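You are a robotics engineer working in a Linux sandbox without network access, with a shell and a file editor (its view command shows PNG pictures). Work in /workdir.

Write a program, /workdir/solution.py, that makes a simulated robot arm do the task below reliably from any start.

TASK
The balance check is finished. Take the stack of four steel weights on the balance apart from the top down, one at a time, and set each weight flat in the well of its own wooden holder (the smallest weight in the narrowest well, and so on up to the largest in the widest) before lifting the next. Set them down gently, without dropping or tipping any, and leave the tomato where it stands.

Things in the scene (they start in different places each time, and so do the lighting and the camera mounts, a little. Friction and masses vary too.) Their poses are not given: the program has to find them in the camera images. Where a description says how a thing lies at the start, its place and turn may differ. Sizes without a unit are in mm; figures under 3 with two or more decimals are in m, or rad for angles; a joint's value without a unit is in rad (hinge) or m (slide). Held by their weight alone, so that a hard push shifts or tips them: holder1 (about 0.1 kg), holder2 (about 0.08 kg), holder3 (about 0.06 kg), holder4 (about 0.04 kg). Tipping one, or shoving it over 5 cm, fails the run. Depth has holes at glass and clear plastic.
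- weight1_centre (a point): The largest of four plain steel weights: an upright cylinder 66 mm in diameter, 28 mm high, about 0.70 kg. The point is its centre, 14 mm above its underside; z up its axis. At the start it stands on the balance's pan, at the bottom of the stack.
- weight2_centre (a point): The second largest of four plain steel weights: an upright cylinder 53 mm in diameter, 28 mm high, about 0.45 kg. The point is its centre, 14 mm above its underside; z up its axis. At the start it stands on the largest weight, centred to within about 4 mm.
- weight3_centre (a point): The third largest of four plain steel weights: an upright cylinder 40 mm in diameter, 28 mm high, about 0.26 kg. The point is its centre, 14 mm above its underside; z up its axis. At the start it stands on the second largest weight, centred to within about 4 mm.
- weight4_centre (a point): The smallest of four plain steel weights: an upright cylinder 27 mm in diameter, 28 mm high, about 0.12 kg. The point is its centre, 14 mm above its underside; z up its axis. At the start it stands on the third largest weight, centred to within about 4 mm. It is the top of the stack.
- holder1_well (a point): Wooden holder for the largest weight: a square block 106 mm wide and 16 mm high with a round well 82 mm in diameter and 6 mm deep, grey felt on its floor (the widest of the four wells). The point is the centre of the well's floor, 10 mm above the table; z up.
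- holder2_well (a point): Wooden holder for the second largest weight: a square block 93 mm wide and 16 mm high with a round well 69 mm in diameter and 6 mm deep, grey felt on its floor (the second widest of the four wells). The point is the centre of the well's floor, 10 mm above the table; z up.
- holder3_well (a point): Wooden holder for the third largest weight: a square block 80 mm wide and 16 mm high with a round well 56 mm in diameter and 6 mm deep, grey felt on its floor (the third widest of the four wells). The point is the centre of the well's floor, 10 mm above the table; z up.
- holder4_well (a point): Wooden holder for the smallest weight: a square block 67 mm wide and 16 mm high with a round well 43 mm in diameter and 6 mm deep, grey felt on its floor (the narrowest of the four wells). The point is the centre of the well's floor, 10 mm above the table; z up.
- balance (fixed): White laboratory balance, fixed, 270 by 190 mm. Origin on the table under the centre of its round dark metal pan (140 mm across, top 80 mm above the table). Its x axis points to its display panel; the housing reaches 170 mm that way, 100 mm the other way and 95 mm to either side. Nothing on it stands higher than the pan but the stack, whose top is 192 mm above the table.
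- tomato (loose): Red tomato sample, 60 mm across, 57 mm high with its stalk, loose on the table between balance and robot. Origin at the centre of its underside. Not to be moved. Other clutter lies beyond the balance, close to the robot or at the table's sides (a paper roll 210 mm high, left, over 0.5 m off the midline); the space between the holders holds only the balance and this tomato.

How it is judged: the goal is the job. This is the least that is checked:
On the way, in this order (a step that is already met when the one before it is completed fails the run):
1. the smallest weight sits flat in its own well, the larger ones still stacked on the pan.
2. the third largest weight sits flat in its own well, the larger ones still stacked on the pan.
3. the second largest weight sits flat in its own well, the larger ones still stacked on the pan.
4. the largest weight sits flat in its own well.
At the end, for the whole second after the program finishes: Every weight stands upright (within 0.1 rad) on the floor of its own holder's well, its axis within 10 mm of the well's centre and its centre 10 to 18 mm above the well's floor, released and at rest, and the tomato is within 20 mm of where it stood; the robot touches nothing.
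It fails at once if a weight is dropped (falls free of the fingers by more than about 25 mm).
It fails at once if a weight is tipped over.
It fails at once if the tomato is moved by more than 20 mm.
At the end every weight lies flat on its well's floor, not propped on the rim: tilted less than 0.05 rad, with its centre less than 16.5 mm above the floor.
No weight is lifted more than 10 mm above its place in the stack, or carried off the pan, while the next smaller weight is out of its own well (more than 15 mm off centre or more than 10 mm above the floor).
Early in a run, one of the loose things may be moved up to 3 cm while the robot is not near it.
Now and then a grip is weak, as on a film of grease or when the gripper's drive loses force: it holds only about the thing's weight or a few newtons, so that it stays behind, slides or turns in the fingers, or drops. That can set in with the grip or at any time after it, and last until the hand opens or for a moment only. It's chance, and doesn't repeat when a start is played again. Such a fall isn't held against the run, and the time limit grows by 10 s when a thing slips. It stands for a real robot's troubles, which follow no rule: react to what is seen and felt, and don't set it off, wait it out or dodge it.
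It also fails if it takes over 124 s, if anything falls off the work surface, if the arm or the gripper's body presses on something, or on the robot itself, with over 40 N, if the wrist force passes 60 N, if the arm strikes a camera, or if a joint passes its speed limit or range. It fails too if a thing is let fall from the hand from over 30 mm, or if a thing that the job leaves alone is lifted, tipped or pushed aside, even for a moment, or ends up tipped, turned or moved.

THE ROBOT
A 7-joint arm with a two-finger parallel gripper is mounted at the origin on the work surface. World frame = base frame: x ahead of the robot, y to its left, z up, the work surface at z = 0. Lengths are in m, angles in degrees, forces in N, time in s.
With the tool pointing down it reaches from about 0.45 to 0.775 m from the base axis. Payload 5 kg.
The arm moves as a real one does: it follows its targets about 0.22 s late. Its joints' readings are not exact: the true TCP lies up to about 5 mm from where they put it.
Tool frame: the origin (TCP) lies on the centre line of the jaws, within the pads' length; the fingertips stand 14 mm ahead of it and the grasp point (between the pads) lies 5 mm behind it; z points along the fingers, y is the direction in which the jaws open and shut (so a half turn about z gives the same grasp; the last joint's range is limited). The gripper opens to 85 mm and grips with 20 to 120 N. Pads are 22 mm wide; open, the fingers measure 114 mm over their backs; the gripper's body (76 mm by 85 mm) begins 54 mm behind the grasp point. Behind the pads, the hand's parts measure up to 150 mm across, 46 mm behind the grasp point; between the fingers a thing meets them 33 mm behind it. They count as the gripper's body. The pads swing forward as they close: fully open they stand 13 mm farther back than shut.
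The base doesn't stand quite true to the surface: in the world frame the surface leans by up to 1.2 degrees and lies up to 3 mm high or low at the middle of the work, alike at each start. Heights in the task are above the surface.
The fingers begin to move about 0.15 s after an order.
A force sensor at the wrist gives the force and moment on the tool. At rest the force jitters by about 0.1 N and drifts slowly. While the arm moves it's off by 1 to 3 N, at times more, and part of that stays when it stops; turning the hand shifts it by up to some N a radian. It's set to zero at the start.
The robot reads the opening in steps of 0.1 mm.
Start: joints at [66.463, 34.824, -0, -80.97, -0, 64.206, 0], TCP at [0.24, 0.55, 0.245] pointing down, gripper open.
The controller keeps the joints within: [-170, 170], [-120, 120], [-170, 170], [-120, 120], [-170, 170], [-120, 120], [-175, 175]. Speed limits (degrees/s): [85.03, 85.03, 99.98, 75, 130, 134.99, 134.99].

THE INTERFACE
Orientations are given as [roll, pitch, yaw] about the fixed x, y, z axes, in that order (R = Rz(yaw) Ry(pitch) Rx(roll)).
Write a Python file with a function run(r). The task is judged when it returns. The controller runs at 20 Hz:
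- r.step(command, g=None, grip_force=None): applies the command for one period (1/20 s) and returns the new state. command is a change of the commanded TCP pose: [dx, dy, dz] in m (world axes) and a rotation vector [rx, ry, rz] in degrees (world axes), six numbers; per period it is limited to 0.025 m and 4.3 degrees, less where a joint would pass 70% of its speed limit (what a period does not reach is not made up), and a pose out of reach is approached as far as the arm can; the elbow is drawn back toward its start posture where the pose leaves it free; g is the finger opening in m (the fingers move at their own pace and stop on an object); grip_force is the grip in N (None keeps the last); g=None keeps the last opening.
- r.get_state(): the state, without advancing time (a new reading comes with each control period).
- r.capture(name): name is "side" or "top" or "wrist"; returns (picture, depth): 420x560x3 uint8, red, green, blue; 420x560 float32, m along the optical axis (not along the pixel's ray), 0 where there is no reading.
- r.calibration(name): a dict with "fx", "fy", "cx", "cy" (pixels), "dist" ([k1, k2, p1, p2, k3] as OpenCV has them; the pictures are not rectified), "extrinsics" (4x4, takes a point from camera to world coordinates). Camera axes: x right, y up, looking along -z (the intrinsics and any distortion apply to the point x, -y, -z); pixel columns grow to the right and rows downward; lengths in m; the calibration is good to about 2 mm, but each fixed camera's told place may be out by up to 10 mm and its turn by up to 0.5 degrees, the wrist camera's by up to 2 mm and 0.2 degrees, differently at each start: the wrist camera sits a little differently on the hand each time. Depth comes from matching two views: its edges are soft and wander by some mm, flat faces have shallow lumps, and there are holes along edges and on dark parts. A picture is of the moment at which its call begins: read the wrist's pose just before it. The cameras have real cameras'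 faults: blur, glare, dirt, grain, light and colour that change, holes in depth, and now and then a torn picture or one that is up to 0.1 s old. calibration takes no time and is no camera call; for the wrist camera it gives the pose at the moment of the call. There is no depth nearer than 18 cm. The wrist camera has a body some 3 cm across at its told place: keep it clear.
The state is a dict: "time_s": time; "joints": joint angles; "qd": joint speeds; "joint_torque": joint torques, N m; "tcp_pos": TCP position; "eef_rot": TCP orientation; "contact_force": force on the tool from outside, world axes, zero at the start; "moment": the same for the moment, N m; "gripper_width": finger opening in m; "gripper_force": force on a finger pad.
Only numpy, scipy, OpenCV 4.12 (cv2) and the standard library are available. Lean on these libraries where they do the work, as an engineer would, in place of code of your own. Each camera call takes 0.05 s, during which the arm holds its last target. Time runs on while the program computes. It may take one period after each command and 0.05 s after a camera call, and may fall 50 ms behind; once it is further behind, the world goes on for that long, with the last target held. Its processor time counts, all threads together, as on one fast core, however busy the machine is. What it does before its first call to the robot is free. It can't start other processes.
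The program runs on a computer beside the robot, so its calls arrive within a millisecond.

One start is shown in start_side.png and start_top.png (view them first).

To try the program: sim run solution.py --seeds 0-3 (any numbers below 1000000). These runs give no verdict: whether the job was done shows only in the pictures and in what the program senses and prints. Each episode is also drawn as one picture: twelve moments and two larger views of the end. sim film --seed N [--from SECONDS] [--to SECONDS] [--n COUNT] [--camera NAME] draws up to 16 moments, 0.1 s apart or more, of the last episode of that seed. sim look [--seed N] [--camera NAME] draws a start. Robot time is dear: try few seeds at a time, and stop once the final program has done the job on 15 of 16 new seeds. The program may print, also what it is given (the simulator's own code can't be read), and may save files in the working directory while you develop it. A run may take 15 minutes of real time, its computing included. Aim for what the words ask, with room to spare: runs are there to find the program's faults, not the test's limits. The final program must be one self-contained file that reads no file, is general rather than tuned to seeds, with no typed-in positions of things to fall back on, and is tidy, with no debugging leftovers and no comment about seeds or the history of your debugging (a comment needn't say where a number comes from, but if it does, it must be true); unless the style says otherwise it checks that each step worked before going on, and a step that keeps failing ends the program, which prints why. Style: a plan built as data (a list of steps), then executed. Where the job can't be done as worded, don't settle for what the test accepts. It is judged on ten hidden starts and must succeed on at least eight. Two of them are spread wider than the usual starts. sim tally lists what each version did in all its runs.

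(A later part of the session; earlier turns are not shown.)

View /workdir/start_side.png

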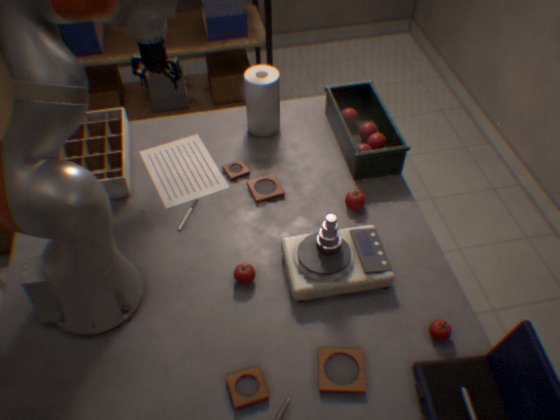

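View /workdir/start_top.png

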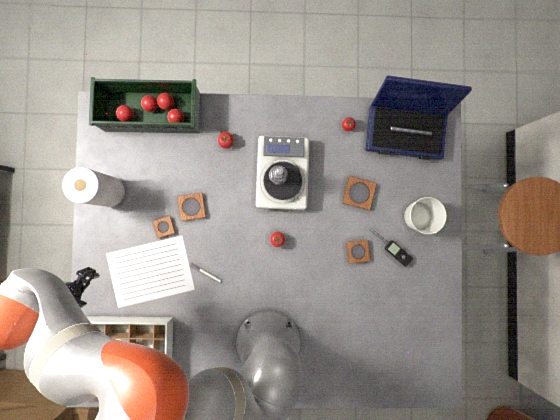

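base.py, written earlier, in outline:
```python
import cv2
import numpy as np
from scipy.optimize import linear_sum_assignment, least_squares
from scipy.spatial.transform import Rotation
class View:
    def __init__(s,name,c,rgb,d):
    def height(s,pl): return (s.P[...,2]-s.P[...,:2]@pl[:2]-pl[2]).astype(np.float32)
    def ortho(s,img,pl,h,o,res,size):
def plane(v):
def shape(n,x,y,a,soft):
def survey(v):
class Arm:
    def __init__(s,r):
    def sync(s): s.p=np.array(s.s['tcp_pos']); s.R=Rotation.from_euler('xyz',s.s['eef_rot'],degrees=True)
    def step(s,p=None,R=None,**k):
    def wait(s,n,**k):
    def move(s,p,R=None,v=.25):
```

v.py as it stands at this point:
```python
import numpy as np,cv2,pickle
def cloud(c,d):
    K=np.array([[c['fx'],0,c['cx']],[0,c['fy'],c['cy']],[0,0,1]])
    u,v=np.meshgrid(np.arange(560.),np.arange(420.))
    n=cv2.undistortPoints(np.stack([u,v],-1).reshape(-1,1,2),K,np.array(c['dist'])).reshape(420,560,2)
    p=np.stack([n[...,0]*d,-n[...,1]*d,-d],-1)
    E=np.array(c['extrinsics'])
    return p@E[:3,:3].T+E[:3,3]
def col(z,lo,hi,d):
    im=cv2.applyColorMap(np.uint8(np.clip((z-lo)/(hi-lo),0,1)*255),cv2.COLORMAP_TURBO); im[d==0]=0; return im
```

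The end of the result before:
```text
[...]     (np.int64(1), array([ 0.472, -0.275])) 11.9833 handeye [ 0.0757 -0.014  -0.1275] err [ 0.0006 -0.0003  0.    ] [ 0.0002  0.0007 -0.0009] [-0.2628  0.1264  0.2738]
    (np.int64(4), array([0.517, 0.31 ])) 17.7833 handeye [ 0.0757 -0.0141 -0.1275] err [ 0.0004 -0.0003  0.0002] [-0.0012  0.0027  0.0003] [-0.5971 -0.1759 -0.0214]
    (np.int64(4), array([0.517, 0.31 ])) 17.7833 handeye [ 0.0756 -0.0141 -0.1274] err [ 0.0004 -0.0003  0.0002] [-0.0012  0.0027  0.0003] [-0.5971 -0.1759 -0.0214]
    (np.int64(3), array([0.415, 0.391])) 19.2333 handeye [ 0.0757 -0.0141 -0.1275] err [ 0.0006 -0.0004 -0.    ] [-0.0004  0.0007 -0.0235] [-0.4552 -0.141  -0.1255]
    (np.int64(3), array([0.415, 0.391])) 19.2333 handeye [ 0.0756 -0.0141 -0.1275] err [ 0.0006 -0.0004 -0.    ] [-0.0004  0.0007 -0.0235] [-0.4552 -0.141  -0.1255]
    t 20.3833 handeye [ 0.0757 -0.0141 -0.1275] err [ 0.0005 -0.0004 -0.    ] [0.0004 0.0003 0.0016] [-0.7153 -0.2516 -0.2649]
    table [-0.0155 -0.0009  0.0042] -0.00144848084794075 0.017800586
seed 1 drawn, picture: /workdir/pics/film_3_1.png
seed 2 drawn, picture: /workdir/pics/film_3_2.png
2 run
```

```bash
cd /workdir; python3 -c "
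from base import *
from v import col
import glob,pickle
for j,f in enumerate(sorted(glob.glob('d/p1*'))):
  pl,H,st,out=pickle.load(open(f,'rb')); ims=[]
  for o in out[2::2]:
    v=View(*o[1:5]); h=np.nan_to_num(v.height(plane(v))); print(plane(v))
    ims.append(np.hstack([o[3][...,::-1],col(h,-.005,.2 if o[0][0]=='stack' else .025,o[4])]))
  cv2.imwrite(f'm{j}.png',np.vstack([np.hstack(ims[i:i+2]) for i in (0,2,4)]))
"
```

View /workdir/m0.png

View /workdir/m1.png

```text
[-0.01071157 -0.00452698  0.00351173]
[-0.01022579 -0.00522445  0.00335196]
[-0.01038629 -0.00539361  0.00296558]
[-0.01003911 -0.00564157  0.00278949]
[-0.01167743 -0.00143918  0.00303145]
[-0.01422084 -0.00011933  0.00353738]
[-0.0085682  -0.00287804  0.00120441]
[-0.00787764 -0.0038538   0.00100088]
[-0.00765858 -0.00639349  0.00088977]
[-0.00742885 -0.00537124  0.00106298]
[-0.01364959  0.00281723  0.00208568]
[-0.01083243  0.00054457  0.00133465]
```

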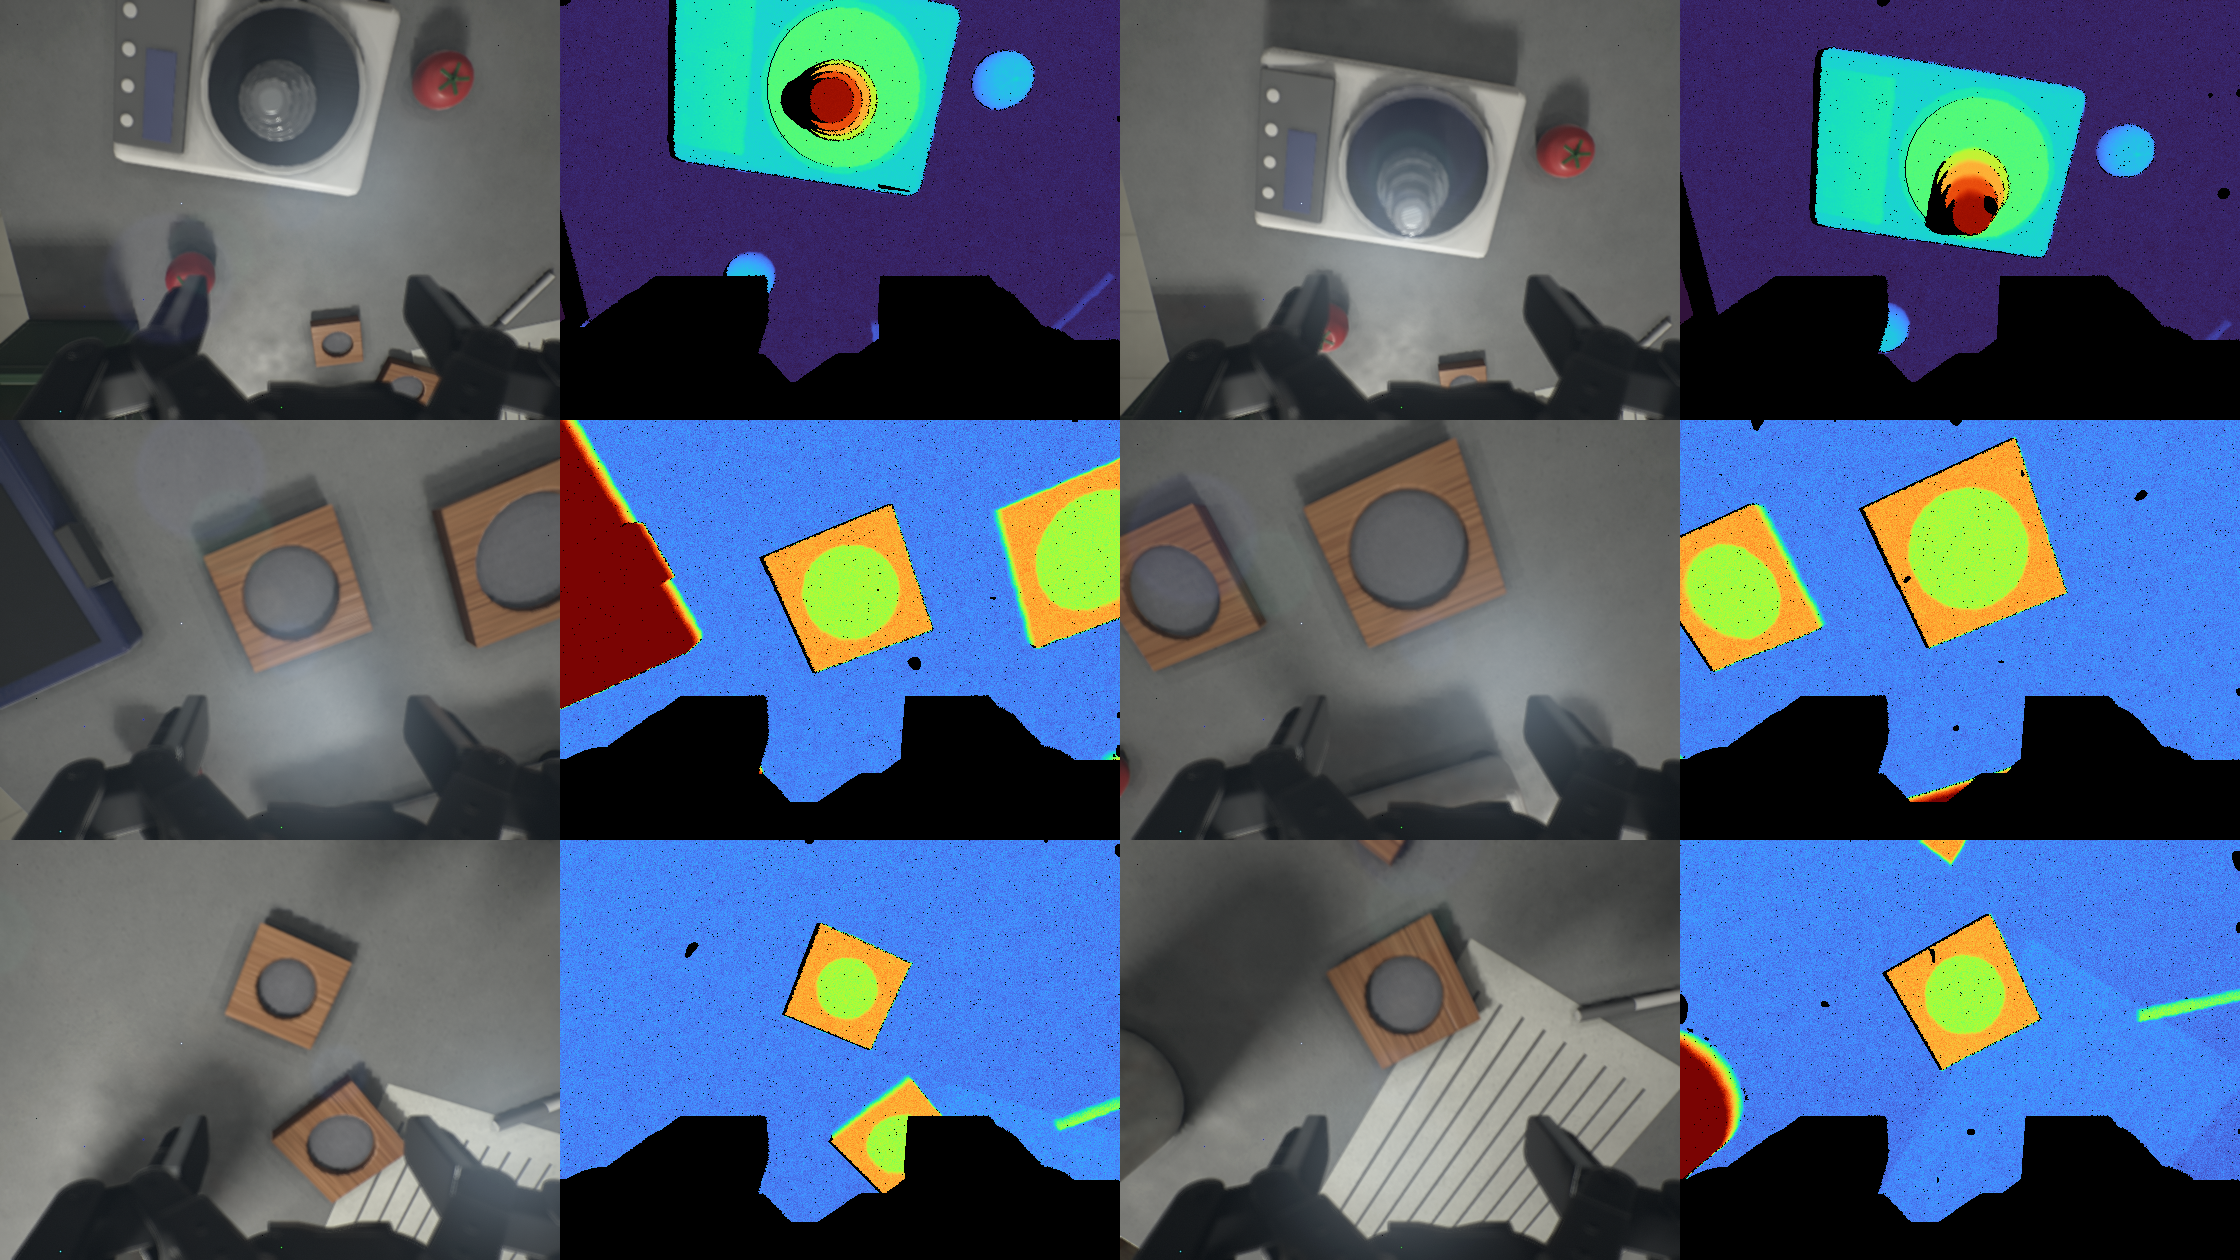

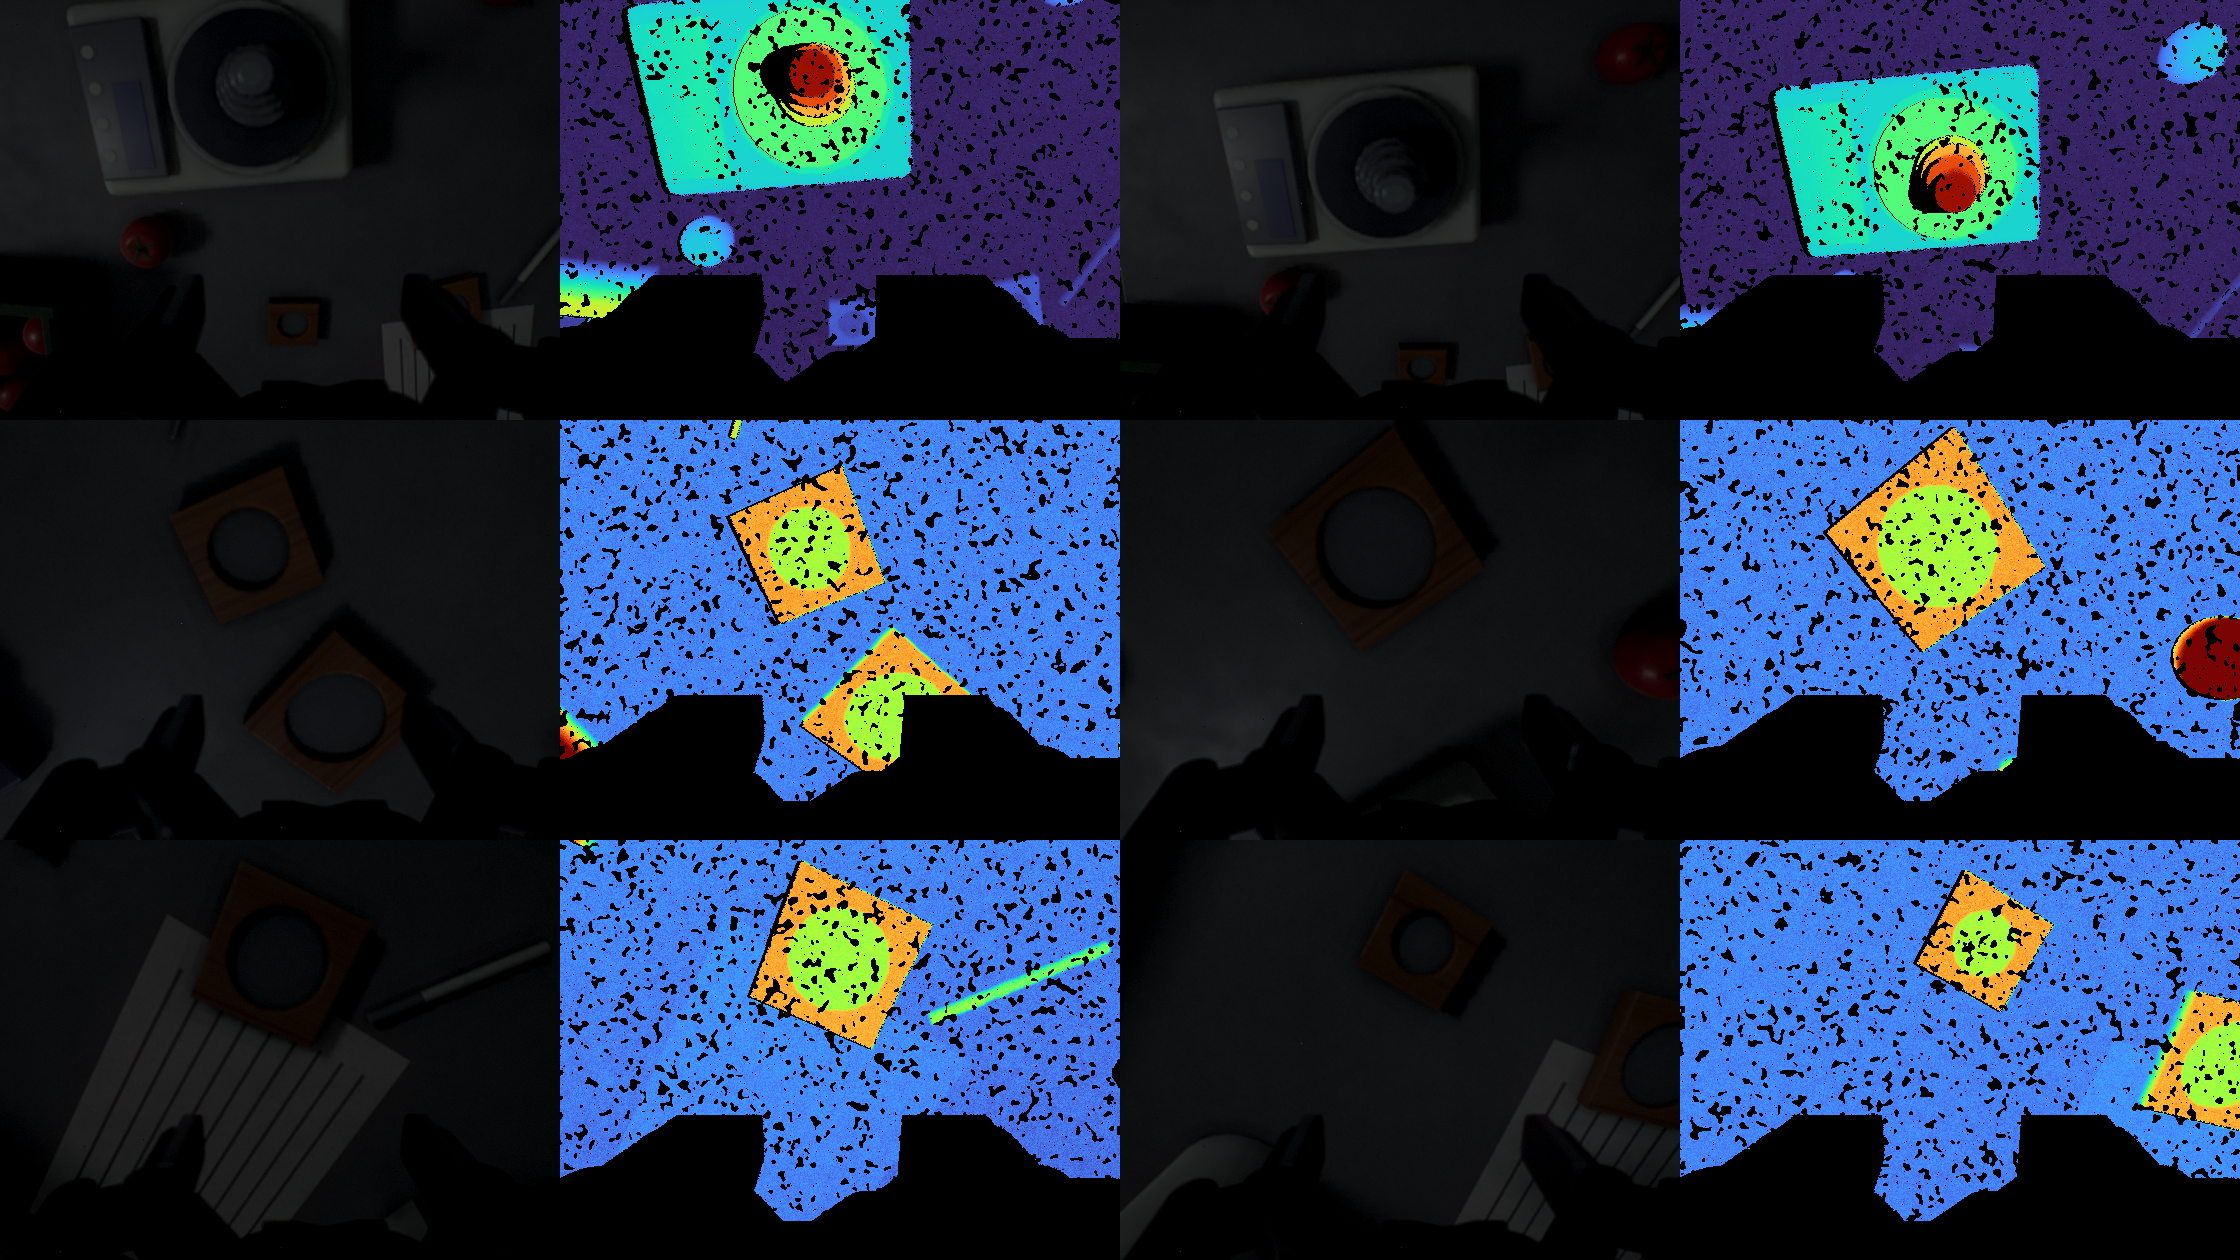

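```bash
cd /workdir; cat > solution.py <<'E'
"""Unstack four steel weights from a balance and seat each in its own holder.

A fixed camera finds the stack and the holders roughly. The wrist camera's depth
measures each weight before it is gripped, each well before it is filled, and
the result afterwards. The job is the list of steps made by build_plan().
Lengths are in m, forces in N, angles in rad unless marked otherwise.
"""
from collections import Counter, namedtuple

import cv2
import numpy as np
from scipy.optimize import least_squares, linear_sum_assignment
from scipy.spatial.transform import Rotation

cv2.setNumThreads(1)

# The things. Weights and holders are numbered from the largest to the smallest.
DIAMETER = {1: 0.066, 2: 0.053, 3: 0.040, 4: 0.027}
WELL_DIAMETER = {1: 0.082, 2: 0.069, 3: 0.056, 4: 0.043}
BLOCK_WIDTH = {1: 0.106, 2: 0.093, 3: 0.080, 4: 0.067}
WEIGHT_HEIGHT = 0.028
RIM_HEIGHT = 0.016
FLOOR_HEIGHT = 0.010
PAN_HEIGHT = 0.080

# The robot.
PERIOD = 0.05
MAX_OPENING = 0.085
TIP_OPENINGS = (0.027, 0.040, 0.053, 0.066, 0.085)
TIP_LEADS = (0.0143, 0.0132, 0.0113, 0.0084, 0.002)  # fingertips ahead of the TCP

# The handling.
GRIP_FORCE = 50.0
GRIP_DEPTH = 0.018      # fingertips below the top face of the weight
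JAW_GAP = 0.009         # between each open pad and the weight
LIFT = 0.030
VIEW_HEIGHT = 0.087     # TCP above the top face of a weight that is looked at
VIEW_SHIFTS = ((0.04, 0.0), (0.02, 0.02), (0.055, -0.02))  # target beside the TCP
STACK_BERTH = 0.12      # the hand stays high within this distance of the stack
TRAVEL_SPEED = 0.25
CARRY_SPEED = 0.18
APPROACH_SPEED = 0.12
FEEL_SPEED = 0.010
TOUCH_SPEED = 0.003
TURN_SPEED = 1.1
TOUCH_FORCE = 2.0
BUMP_FORCE = 12.0
MAX_FAILURES = 4

UP = np.array([0.0, 0.0, 1.0])

Face = namedtuple("Face", "centre normal")
Step = namedtuple("Step", "action weight resume")


class StepFailed(Exception):
    """A step did not have the effect it was meant to have."""


# ---------------------------------------------------------------- perception

class View:
    """Averaged frames of a still camera, as world points over the table plane."""

    def __init__(self, robot, camera, frames=3):
        cal = robot.calibration(camera)
        shots = [robot.capture(camera) for _ in range(frames)]
        self.rgb = np.mean([s[0] for s in shots], axis=0, dtype=np.float32)
        depths = np.array([s[1] for s in shots])
        seen = (depths > 0).sum(axis=0)
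        self.depth = np.where(seen, depths.sum(axis=0) / np.maximum(seen, 1), np.nan)

        self.matrix = np.array([[cal["fx"], 0, cal["cx"]], [0, cal["fy"], cal["cy"]], [0, 0, 1]])
        self.distortion = np.array(cal["dist"], float)
        pose = np.array(cal["extrinsics"])
        self.axes, self.origin = pose[:3, :3] * [1, -1, -1], pose[:3, 3]
        pixels = np.dstack(np.indices(seen.shape, dtype=float)[::-1])
        rays = cv2.undistortPoints(pixels.reshape(-1, 1, 2), self.matrix, self.distortion)
        rays = np.dstack([rays.reshape(pixels.shape), np.ones(seen.shape)])
        self.points = (rays * self.depth[..., None]) @ self.axes.T + self.origin
        self.plane = self._fit_table()
        self.height = np.float32(self.points[..., 2] - self.table_z(self.points))

    def _fit_table(self):
        """The table as (a, b, c) in z = a x + b y + c."""
        points = self.points[::4, ::4].reshape(-1, 3)
        points = points[np.abs(points[:, 2]) < 0.04]
        if len(points) < 300:
            raise StepFailed("the camera does not see the table")
        design = np.c_[points[:, :2], np.ones(len(points))]
        plane = np.array([0.0, 0.0, np.median(points[:, 2])])
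        for _ in range(6):
            error = np.abs(design @ plane - points[:, 2])
            keep = error <= 2.5 * np.median(error)
            plane = np.linalg.lstsq(design[keep], points[keep, 2], rcond=None)[0]
        return plane

    def table_z(self, point):
        return point[..., :2] @ self.plane[:2] + self.plane[2]

    def table_normal(self):
        normal = np.r_[-self.plane[:2], 1.0]
        return normal / np.linalg.norm(normal)

    def above_table(self, xy, height):
        return np.r_[xy[:2], self.table_z(xy) + height]

    def rectify(self, image, height, corner, cell, size):
        """Resample an image on a grid (columns x, rows y) at a height over the table."""
        grid = np.column_stack([[cell, 0, cell * self.plane[0]], [0, cell, cell * self.plane[1]],
                                self.above_table(corner, height) - self.origin])
        maps = cv2.initUndistortRectifyMap(
            self.matrix, self.distortion, np.linalg.inv(self.axes.T @ grid), np.eye(3),
            size, cv2.CV_32FC1)
        return cv2.remap(image, *maps, cv2.INTER_LINEAR, borderValue=np.nan)


def square_grid(radius, cell):
    half = int(radius / cell)
    ticks = np.arange(-half, half + 1) * cell
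    return np.meshgrid(ticks, ticks)


def correlate(image, kernel):
    return cv2.filter2D(np.float32(image), -1, np.float32(kernel), borderType=cv2.BORDER_CONSTANT)


def holder_masks(n, x, y, turn, blur):
    """Soft-edged masks of holder n's block and well, centred on x = y = 0."""
    c, s = np.cos(turn), np.sin(turn)
    block = BLOCK_WIDTH[n] / 2 - np.maximum(np.abs(c * x + s * y), np.abs(c * y - s * x))
    well = WELL_DIAMETER[n] / 2 - np.hypot(x, y)
    return np.clip(0.5 + np.array([block, well]) / blur, 0, 1)


def spot_holders(view, corner, cell, size):
    """Rough centres of the four wells' floors, by the colour and shape of the wood."""
    wood = (view.rgb[..., 0] - view.rgb[..., 2]) / (view.rgb.sum(axis=2) + 20)
    wood -= np.median(wood[np.abs(view.height) < 0.005])
    wood[np.abs(view.height) > 2 * RIM_HEIGHT] = 0
    wood = np.nan_to_num(view.rectify(wood, RIM_HEIGHT, corner, cell, size)).clip(0, 0.2)
    wood[::2] += 0.02  # faint stripes keep featureless regions from correlating
    scores = []
    for n in DIAMETER:
        x, y = square_grid(0.72 * BLOCK_WIDTH[n], cell)
        padded = np.pad(wood, len(x) // 2, mode="reflect")
        rims = [np.float32(np.subtract(*holder_masks(n, x, y, turn, 2 * cell)))
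                for turn in np.radians(np.arange(0, 90, 10))]
        scores.append(np.max([cv2.matchTemplate(padded, rim, cv2.TM_CCOEFF_NORMED)
                              for rim in rims], axis=0))
    best, peaks = np.max(scores, axis=0), []
    for _ in range(2 * len(DIAMETER)):
        peaks.append(cv2.minMaxLoc(best)[3])
        cv2.circle(best, peaks[-1], int(BLOCK_WIDTH[4] / cell), 0, -1)
    match = np.array([[score[row, col] for col, row in peaks] for score in scores])
    holders = {}
    for n, i, j in zip(DIAMETER, *linear_sum_assignment(match, maximize=True)):
        if match[i, j] < 0.7:
            raise StepFailed(f"holder {n} was not found")
        holders[n] = view.above_table(corner + cell * np.array(peaks[j]), FLOOR_HEIGHT)
    return holders


def spot_stack(view, corner, cell, size):
    """Rough foot of the stack: a slim, tall thing amid a deck at the balance's height."""
    def occupied(low, high):
        points = view.points[(view.height > low) & (view.height < high)]
        edges = [corner[i] + cell * (np.arange(size[i] + 1) - 0.5) for i in (0, 1)]
        hits = np.histogram2d(points[:, 0], points[:, 1], edges)[0].T
        return cv2.dilate(np.float32(hits > 0), np.ones((3, 3)))

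    radius = np.hypot(*square_grid(0.085, cell))
    core, ring = radius < DIAMETER[1] / 2, (radius > 0.05) & (radius < 0.085)
    tall, deck = occupied(PAN_HEIGHT + 0.02, 0.21), occupied(0.045, PAN_HEIGHT + 0.015)
    score = correlate(tall, core / core.sum()) * correlate(deck - tall, ring / ring.sum())
    _, best, _, peak = cv2.minMaxLoc(score)
    if best < 0.25:
        raise StepFailed("the stack was not found")
    return view.above_table(corner + cell * np.array(peak), PAN_HEIGHT)


def measure_well(view, n, guess):
    """The floor of holder n's well near a guess, from wrist depth, or None."""
    cell, half, search = 0.002, 65, 35
    corner = guess[:2] - half * cell
    height = view.rectify(view.height, RIM_HEIGHT, corner, cell, (2 * half + 1,) * 2)
    radius = np.hypot(*square_grid(BLOCK_WIDTH[n] / 2, cell))
    inside = radius < WELL_DIAMETER[n] / 2
    zones = ((FLOOR_HEIGHT, inside), (RIM_HEIGHT, ~inside & (radius < BLOCK_WIDTH[n] / 2)))
    votes = sum(correlate(2.0 * (np.abs(height - level) < 0.003) - np.isfinite(height), zone)
                for level, zone in zones)
    region = cv2.circle(np.zeros(votes.shape, np.uint8), (half, half), search, 1, -1)
    centre = corner + cell * np.array(cv2.minMaxLoc(votes, region)[3])

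    near = np.linalg.norm(view.points[..., :2] - centre, axis=2) < 0.72 * BLOCK_WIDTH[n]
    near &= view.height < RIM_HEIGHT + 0.006
    xy, heights = view.points[near][::5, :2], view.height[near][::5]
    if len(heights) < 500:
        return None

    def misfit(pose):
        block, well = holder_masks(n, *(xy - pose[:2]).T, pose[2], 0.003)
        return (RIM_HEIGHT + pose[3]) * block - (RIM_HEIGHT - FLOOR_HEIGHT) * well - heights

    start = min((np.r_[centre, turn, 0] for turn in np.radians(np.arange(0, 90, 5))),
                key=lambda pose: np.abs(misfit(pose)).sum())
    fit = least_squares(misfit, start, loss="soft_l1", f_scale=0.001, x_scale=[1, 1, 20, 1],
                        max_nfev=25)
    if np.mean(np.abs(fit.fun) < 0.003) < 0.82:
        return None
    return Face(view.above_table(fit.x[:2], FLOOR_HEIGHT + fit.x[3]), view.table_normal())


def fit_face(points):
    """The plane through some points, and their scatter about it."""
    variances, axes = np.linalg.eigh(np.cov(points.T))
    normal = axes[:, 0] * np.copysign(1, axes[2, 0])
    return Face(points.mean(axis=0), normal), np.sqrt(abs(variances[0]))


def grow_face(points, seed, face):
    """The flat patch joined to a seed pixel, as its mask and its plane."""
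    kernel = np.ones((3, 3), np.uint8)
    for _ in range(3):
        flat = np.abs((points - face.centre) @ face.normal) < 0.002
        joined = cv2.morphologyEx(np.uint8(flat), cv2.MORPH_CLOSE, kernel)
        labels = cv2.connectedComponents(cv2.morphologyEx(joined, cv2.MORPH_OPEN, kernel))[1]
        mask = flat & (labels == labels[seed]) & (labels > 0)
        if mask.sum() < 50:
            break
        face = fit_face(points[mask])[0]
    return mask, face


def measure_weight(view, n, guess, search):
    """The upper flat face of weight n near a guess, from wrist depth, or None."""
    distance = np.linalg.norm(view.points[..., :2] - guess[:2], axis=2)
    untried = np.zeros(distance.shape, bool)
    untried[6:-6:6, 6:-6:6] = True
    untried &= (distance < search) & (view.height > RIM_HEIGHT + 0.005)
    for row, col in np.argwhere(untried)[np.argsort(distance[untried])]:
        if not untried[row, col]:
            continue
        patch = view.points[row - 5:row + 6, col - 5:col + 6].reshape(-1, 3)
        patch = patch[np.isfinite(patch[:, 2])]
        if len(patch) < 60:
            continue
        face, scatter = fit_face(patch)
        if scatter > 0.001 or face.normal[2] < 0.7:
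            continue
        span = int(1.2 * DIAMETER[n] * view.matrix[0, 0] / view.depth[row, col])
        top, left = max(row - span, 0), max(col - span, 0)
        window = np.s_[top:row + span, left:col + span]
        mask, face = grow_face(view.points[window], (row - top, col - left), face)
        untried[window] &= ~mask
        if mask.sum() < 150:
            continue
        tilt = Rotation.align_vectors(face.normal, UP)[0]
        flat = tilt.inv().apply(view.points[window][mask] - face.centre)
        outline = cv2.convexHull(np.float32(1000 * flat[:, :2]))
        centre_mm, radius_mm = cv2.minEnclosingCircle(outline)
        is_round = cv2.contourArea(outline) > 0.8 * np.pi * radius_mm ** 2
        is_flat = flat[:, 2].std() < 0.0009
        if is_round and is_flat and abs(radius_mm / 500 - DIAMETER[n]) < 0.0045:
            return Face(face.centre + tilt.apply(np.r_[centre_mm, 0] / 1000), face.normal)
    return None


# -------------------------------------------------------------------- motion

def hand_rotation(point, axis=UP, turn=0.0):
    """Fingers pointing down an axis; with no turn the jaws open toward the robot's base."""
    yaw = np.arctan2(point[1], point[0]) - np.pi / 2 + turn
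    return Rotation.align_vectors(axis, UP)[0] * Rotation.from_euler("xyz", [np.pi, 0, yaw])


def jaw_opening(n):
    return min(DIAMETER[n] + 2 * JAW_GAP, MAX_OPENING)


def tcp_depth(n):
    """How far the TCP lies below the top face of weight n when it is gripped."""
    return GRIP_DEPTH - np.interp(DIAMETER[n], TIP_OPENINGS, TIP_LEADS)


def clear_grasp(view, n, face):
    """The TCP pose on weight n that leaves the fewest seen points inside the hand."""
    position = face.centre - tcp_depth(n) * face.normal
    points = view.points[::2, ::2].reshape(-1, 3) - position
    points = points[np.linalg.norm(points, axis=1) < 0.2]
    points = points[np.linalg.norm(np.cross(points, face.normal), axis=1) > DIAMETER[n] / 2 + 0.005]
    half = jaw_opening(n) / 2

    def obstruction(rotation):
        x, y, z = rotation.inv().apply(points).T
        fingers = (np.abs(x) < 0.016) & (np.abs(y) < half + 0.018)
        fingers &= z < GRIP_DEPTH - tcp_depth(n) + 0.002
        knuckles = (np.abs(x) < 0.024) & (np.abs(y) < half + 0.038) & (z < -0.02)
        body = (np.hypot(x, y) < 0.05) & (z < -0.05)
        camera = (x > 0) & (x < 0.1) & (np.abs(y) < 0.04) & (z < -0.1)
        return np.sum(fingers | knuckles | body | camera) // 10

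    turns = np.radians(sorted(range(-60, 181, 15), key=abs))
    return position, min((hand_rotation(position, face.normal, t) for t in turns), key=obstruction)


class Arm:
    """Smooth Cartesian moves on top of the robot's incremental commands."""

    def __init__(self, robot):
        self.robot = robot
        self.state = robot.get_state()
        self._sync()

    def _sync(self):
        self.position = np.array(self.state["tcp_pos"])
        self.rotation = Rotation.from_euler("xyz", self.state["eef_rot"], degrees=True)

    @property
    def force(self):
        return np.array(self.state["contact_force"])

    def command(self, position, rotation=None, opening=None):
        rotation = self.rotation if rotation is None else rotation
        turn = (rotation * self.rotation.inv()).as_rotvec(degrees=True)
        self.state = self.robot.step(np.r_[position - self.position, turn], opening, GRIP_FORCE)
        self.position, self.rotation = np.array(position), rotation

    def hold(self, periods, watch=None):
        for _ in range(periods):
            self.command(self.position)
            if watch:
                watch()

    def settle(self, watch=None):
        """Wait until the arm stands still, and take its pose as the commanded one."""
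        self.hold(6, watch)
        for _ in range(20):
            if np.max(np.abs(self.state["qd"])) < 0.4:
                break
            self.hold(1, watch)
        self._sync()

    def _glide(self, waypoints, rotation, speed, watch):
        path = np.array([self.position, *waypoints])
        along = np.r_[0, np.cumsum(np.linalg.norm(np.diff(path, axis=0), axis=1) + 1e-9)]
        start = self.rotation
        turn = (rotation * start.inv()).as_rotvec()
        duration = max(along[-1] / speed, np.linalg.norm(turn) / TURN_SPEED)
        share = np.linspace(0, 1, int(duration / PERIOD) + 2)
        tracks = [np.interp(share * along[-1], along, axis) for axis in path.T] + [share]
        ease = np.hanning(11) / np.hanning(11).sum()
        tracks = [np.convolve(np.pad(track, 8, mode="edge"), ease, "valid") for track in tracks]
        for *position, part in [*zip(*tracks), (*path[-1], 1.0)]:
            self.command(np.array(position), Rotation.from_rotvec(part * turn) * start)
            if watch:
                watch()

    def move(self, waypoints, rotation=None, speed=TRAVEL_SPEED, watch=None):
        """Pass the waypoints and stop at the last. watch() is called every period."""
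        rotation = self.rotation if rotation is None else rotation
        for _ in range(3):
            self._glide(waypoints, rotation, speed, watch)
            self.settle(watch)
            miss = np.linalg.norm(self.position - waypoints[-1])
            if miss < 0.001 and (rotation * self.rotation.inv()).magnitude() < 0.01:
                break
            waypoints, speed = waypoints[-1:], speed / 2
        return miss

    def jaws(self, opening):
        """Order an opening and wait until the fingers have stopped."""
        self.command(self.position, opening=opening)
        self.hold(4)
        for _ in range(20):
            width = self.state["gripper_width"]
            self.hold(2)
            if abs(self.state["gripper_width"] - width) < 0.0003:
                break


# ----------------------------------------------------------------- the steps

class Job:
    """What is known of the scene, and the steps of the plan."""

    def __init__(self, robot):
        self.robot = robot
        self.arm = Arm(robot)
        self.stack = None       # foot of the stack
        self.holders = {}       # centre of each well's floor
        self.last_seen = {}     # top of each weight, where last seen or felt
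        self.grasp_pose = None
        self.well = None

    def route(self, n, goal):
        """Waypoints to a goal that keep the hand high while it is near the stack."""
        start = self.arm.position
        safe_z = self.stack[2] + n * WEIGHT_HEIGHT + LIFT - 0.005
        line = np.linspace(start, goal, 50)
        near = line[np.linalg.norm(line[:, :2] - self.stack[:2], axis=1) < STACK_BERTH]
        if len(near) == 0:
            return [goal]
        return [np.r_[p[:2], max(p[2], safe_z)] for p in near[[0, -1]]] + [goal]

    def views(self, n, target, speed=TRAVEL_SPEED, watch=None):
        """Wrist views of a point, each from a slightly different place."""
        rotation = hand_rotation(target)
        for shift in VIEW_SHIFTS:
            goal = target + VIEW_HEIGHT * UP - rotation.apply([*shift, 0])
            self.arm.move(self.route(n, goal), rotation, speed, watch)
            yield View(self.robot, "wrist")

    def check_held(self, n):
        if abs(self.arm.state["gripper_width"] - DIAMETER[n]) > 0.004:
            raise StepFailed("the weight is not in the fingers")
        self.last_seen[n] = np.array(self.arm.state["tcp_pos"]) + tcp_depth(n) * UP

    def survey(self, _):
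        """Find the stack and the holders with a fixed camera."""
        grid = np.array([0.1, -0.7]), 0.003, (260, 467)
        reasons = []
        for camera in ("top", "side"):
            try:
                view = View(self.robot, camera)
                self.holders, self.stack = spot_holders(view, *grid), spot_stack(view, *grid)
            except StepFailed as reason:
                reasons.append(f"{camera} camera: {reason}")
            else:
                self.last_seen = {n: self.stack + n * WEIGHT_HEIGHT * UP for n in DIAMETER}
                return
        raise StepFailed("; ".join(reasons))

    def locate(self, n):
        """Measure the weight and choose the grasp."""
        guess = self.last_seen[n]
        for view in self.views(n, guess):
            face = measure_weight(view, n, guess, 0.3)
            if face:
                self.last_seen[n] = face.centre
                self.grasp_pose = clear_grasp(view, n, face)
                return
        raise StepFailed("the weight was not found")

    def grasp(self, n):
        """Lower the open fingers around the weight and close them."""
        arm = self.arm
        position, rotation = self.grasp_pose
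        rest = arm.force

        def check_free():
            if np.linalg.norm(arm.force - rest) > BUMP_FORCE:
                arm.command(np.array(arm.state["tcp_pos"]) + 0.003 * UP)
                raise StepFailed("the fingers met something on the way down")

        arm.command(arm.position, opening=jaw_opening(n))
        back = rotation.apply(-UP)
        arm.move([position + 0.06 * back, position + 0.03 * back], rotation, APPROACH_SPEED)
        if arm.move([position], rotation, APPROACH_SPEED / 3, check_free) > 0.003:
            raise StepFailed("the weight is out of reach")
        arm.jaws(0.0)
        self.check_held(n)

    def lift(self, n):
        """Raise the weight clear of what it stood on."""
        self.arm.move([self.arm.position + LIFT * UP], speed=APPROACH_SPEED / 2,
                      watch=lambda: self.check_held(n))

    def carry(self, n):
        """Bring the weight over its holder and measure the well."""
        seat = self.holders[n] + WEIGHT_HEIGHT * UP
        for view in self.views(n, seat, CARRY_SPEED, lambda: self.check_held(n)):
            self.well = measure_well(view, n, self.holders[n])
            if self.well:
                self.holders[n] = self.well.centre
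                return
        raise StepFailed("the well was not found")

    def set_down(self, n):
        """Lower the weight until the wrist feels it land."""
        arm = self.arm
        floor, normal = self.well
        seated = floor + (WEIGHT_HEIGHT - tcp_depth(n)) * normal
        # A weight that has slid in the fingers hangs up to GRIP_DEPTH lower.
        gap = GRIP_DEPTH + 0.002
        miss = arm.move([seated + 0.065 * normal, seated + gap * normal],
                        hand_rotation(floor, normal), APPROACH_SPEED, lambda: self.check_held(n))
        if miss > 0.004:
            raise StepFailed("the well is out of reach")
        loads = [arm.force[2]]
        while loads[-1] - np.median(loads[-20:]) < TOUCH_FORCE:
            if gap < -0.006:
                raise StepFailed("the well's floor was not felt")
            gap -= PERIOD * (FEEL_SPEED if gap > 0.002 else TOUCH_SPEED)
            arm.command(seated + gap * normal)
            self.check_held(n)
            loads.append(arm.force[2])
        arm.command(np.r_[arm.position[:2], arm.state["tcp_pos"][2]])

    def release(self, n):
        """Open the fingers and draw them up clear of the weight."""
        self.arm.jaws(jaw_opening(n))
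        if self.arm.state["gripper_width"] < DIAMETER[n] + JAW_GAP:
            raise StepFailed("the fingers did not open")
        self.arm.move([self.arm.position + 0.05 * UP], speed=APPROACH_SPEED)

    def verify(self, n):
        """See that the weight lies flat on the floor of its well."""
        floor, normal = self.well
        seat = floor + WEIGHT_HEIGHT * normal
        for view in self.views(n, seat):
            face = measure_weight(view, n, seat, 0.05)
            if face:
                self.last_seen[n] = face.centre
                error = face.centre - seat
                tilt = np.linalg.norm(np.cross(face.normal, view.table_normal()))
                if np.hypot(*error[:2]) > 0.008 or abs(error[2]) > 0.0025 or tilt > 0.05:
                    raise StepFailed(f"it is {np.round(1000 * error, 1)} mm off its seat "
                                     f"and tilted by {tilt:.2f} rad")
                return
        raise StepFailed("the weight is not seen in its well")

    def withdraw(self, _):
        """Leave the hand well clear of everything."""
        self.arm.move([self.arm.position + 0.05 * UP])

    def recover(self, n):
        self.arm.settle()
        self.arm.jaws(MAX_OPENING)
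        self.arm.move([self.arm.position + 0.04 * UP], speed=APPROACH_SPEED)


def build_plan():
    """The job as steps. A failed step goes back to its weight's `resume` action."""
    plan = [Step("survey", None, "survey")]
    for n in sorted(DIAMETER, key=DIAMETER.get):
        plan += [Step("locate", n, "locate"),
                 Step("grasp", n, "locate"),
                 Step("lift", n, "locate"),
                 Step("carry", n, "locate"),
                 Step("set_down", n, "locate"),
                 Step("release", n, "release"),
                 Step("verify", n, "locate")]
    return plan + [Step("withdraw", None, "withdraw")]


def run(r):
    job, plan, failures, index = Job(r), build_plan(), Counter(), 0
    while index < len(plan):
        step = plan[index]
        try:
            getattr(job, step.action)(step.weight)
            index += 1
        except StepFailed as reason:
            failures[step] += 1
            print(f"{step.action} {step.weight} failed: {reason}")
            if failures[step] == MAX_FAILURES:
                return
            job.recover(step.weight)
            index = [(s.action, s.weight) for s in plan].index((step.resume, step.weight))
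    print("All four weights are seated in their wells.")
E
cat > tail.py <<'E'

# ---- development wrapper
import pickle,time
np.set_printoptions(precision=4,suppress=True,linewidth=200)
_run=run
class Rec:
    def __init__(s,r): s.r=r; s.log=[]; s.views=[]; s.tag=None; s.hook=None
    def get_state(s): return s.r.get_state()
    def calibration(s,n):
        c=s.r.calibration(n); s.views.append([s.tag,n,c,[]]); return c
    def capture(s,n):
        x=s.r.capture(n); s.views[-1][3].append(x); return x
    def step(s,c,g=None,f=None):
        if s.hook: c,g,f=s.hook(s,c,g,f)
        st=s.r.step(c,g,f); s.log.append((s.tag,st)); return st
HOOK=None
def run(r):
    R=Rec(r); R.hook=HOOK; line=[]
    def wrap(name):
        f=getattr(Job,name)
        def g(self,n):
            R.tag=(name,n); i=len(R.log); f0=self.arm.force
            try: f(self,n)
            except StepFailed:
                print(' '.join(line),'FAIL at',round(r.get_state()['time_s'],2),self.arm.position); line.clear(); raise
            L=[s for _,s in R.log[i:]]; s=self.arm.state
            if name=='locate': line.append(f'w{n} {self.last_seen[n]}')
            if name=='grasp': line.append(f"w={s['gripper_width']*1e3:.1f} gf={s['gripper_force']:.0f} dF={np.round(self.arm.force-f0,1)}")
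            if name=='set_down': line.append(f"touch={1e3*(s['tcp_pos'][2]-self.well.centre[2]-WEIGHT_HEIGHT+tcp_depth(n)):.1f}")
            if name=='release': line.append(f"pk={max(x['contact_force'][2] for x in L):.1f}")
            if name=='verify':
                print(' '.join(line),'err',np.round(1e3*(self.last_seen[n]-self.well.centre-WEIGHT_HEIGHT*self.well.normal),1),'t',round(s['time_s'],1)); line.clear()
        g.__name__=name
        setattr(Job,name,g)
    for a in 'survey locate grasp lift carry set_down release verify'.split(): wrap(a)
    try: _run(R)
    finally:
        f=f'/workdir/d/r{int(time.time()*100)%10000000}.pk'; pickle.dump((R.log,R.views),open(f,'wb')); print(f)
E
cat > off.py <<'E'
from solution import *
import glob,pickle,time
np.set_printoptions(precision=4,suppress=True,linewidth=200)
class F:
    def __init__(s,c,sh): s.c=c; s.sh=list(sh)
    def calibration(s,n): return s.c
    def capture(s,n): return s.sh.pop()
def mk(c,sh): return View(F(c,sh),'x',len(sh))
E
python3 -c "
from off import *
for f in sorted(glob.glob('d/p1*')):
  pl,H,st,out=pickle.load(open(f,'rb'))
  grid = np.array([0.1, -0.7]), 0.003, (260, 467)
  for o in out[:2]:
    v=mk(o[2],[o[3:5]]); print(spot_stack(v,*grid))
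    try: print(spot_holders(v,*grid))
    except StepFailed as e: print(e)
  for o,o2 in zip(out[2::2],out[3::2]):
    t=time.time();v=mk(o[2],[o[3:5],o2[3:5]]); n,xy=o[0];t1=time.time()
    if n=='stack': print([measure_weight(v,k,xy,.3) for k in (4,3,2,1)],t1-t,time.time()-t1)
    else: print(n,[measure_well(v,k,xy) for k in (1,2,3,4)],time.time()-t1)
"; df -h /workdir
```

```text
[ 0.601  -0.007   0.0833]
{1: array([ 0.472 , -0.277 ,  0.0152]), 2: array([ 0.619 , -0.361 ,  0.0142]), 3: array([0.415 , 0.392 , 0.0136]), 4: array([0.52 , 0.308, 0.013])}
[ 0.601  -0.007   0.0779]
holder 3 was not found
[Face(centre=array([ 0.5992, -0.0113,  0.1888]), normal=array([0.0027, 0.0003, 1.    ])), None, None, None] 0.030791282653808594 0.22514128684997559
[Face(centre=array([ 0.5996, -0.0122,  0.1889]), normal=array([ 0.0153, -0.0171,  0.9997])), None, None, None] 0.028653860092163086 0.23290371894836426
2 [Face(centre=array([ 0.6264, -0.3351,  0.0085]), normal=array([0.0099, 0.0055, 0.9999])), Face(centre=array([ 0.6231, -0.34  ,  0.0085]), normal=array([0.0099, 0.0055, 0.9999])), None, None] 0.13627362251281738
1 [Face(centre=array([ 0.4636, -0.28  ,  0.0099]), normal=array([0.0102, 0.0057, 0.9999])), None, None, None] 0.13341164588928223
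4 [None, None, None, Face(centre=array([0.5115, 0.3105, 0.0067]), normal=array([0.0113, 0.0017, 0.9999]))] 0.13598155975341797
3 [None, None, Face(centre=array([0.4075, 0.3943, 0.0076]), normal=array([0.0139, 0.0004, 0.9999])), None] 0.1356351375579834
[0.586  0.056  0.0716]
{1: array([ 0.508 , -0.232 ,  0.0019]), 2: array([0.313 , 0.311 , 0.0066]), 3: array([ 0.478 , -0.376 ,  0.0019]), 4: array([0.526 , 0.365 , 0.0035])}
[0.595  0.032  0.0678]
{1: array([ 0.514 , -0.253 ,  0.0009]), 2: array([0.325 , 0.29  , 0.0009]), 3: array([ 0.484 , -0.397 ,  0.0023]), 4: array([ 0.532,  0.344, -0.003])}
[Face(centre=array([0.5979, 0.0376, 0.1883]), normal=array([0.0042, 0.0084, 1.    ])), None, None, None] 0.028702974319458008 0.23990869522094727
[Face(centre=array([0.5979, 0.0368, 0.1884]), normal=array([ 0.0125, -0.0028,  0.9999])), None, None, None] 0.034619808197021484 0.24556469917297363
3 [None, None, Face(centre=array([ 0.4884, -0.3948,  0.0099]), normal=array([0.0079, 0.0066, 0.9999])), None] 0.14833307266235352
1 [Face(centre=array([ 0.518 , -0.2491,  0.0088]), normal=array([0.0074, 0.0054, 1.    ])), None, None, None] 0.14278411865234375
2 [Face(centre=array([0.3233, 0.3057, 0.0087]), normal=array([ 0.0118, -0.0027,  0.9999])), Face(centre=array([0.3247, 0.3028, 0.0085]), normal=array([ 0.0118, -0.0027,  0.9999])), None, None] 0.1291961669921875
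4 [None, None, None, Face(centre=array([0.528 , 0.3361, 0.0059]), normal=array([ 0.0105, -0.0004,  0.9999]))] 0.1443498134613037
Filesystem      Size  Used Avail Use% Mounted on
/dev/vda        252G  1.6G   80G   2% /
```

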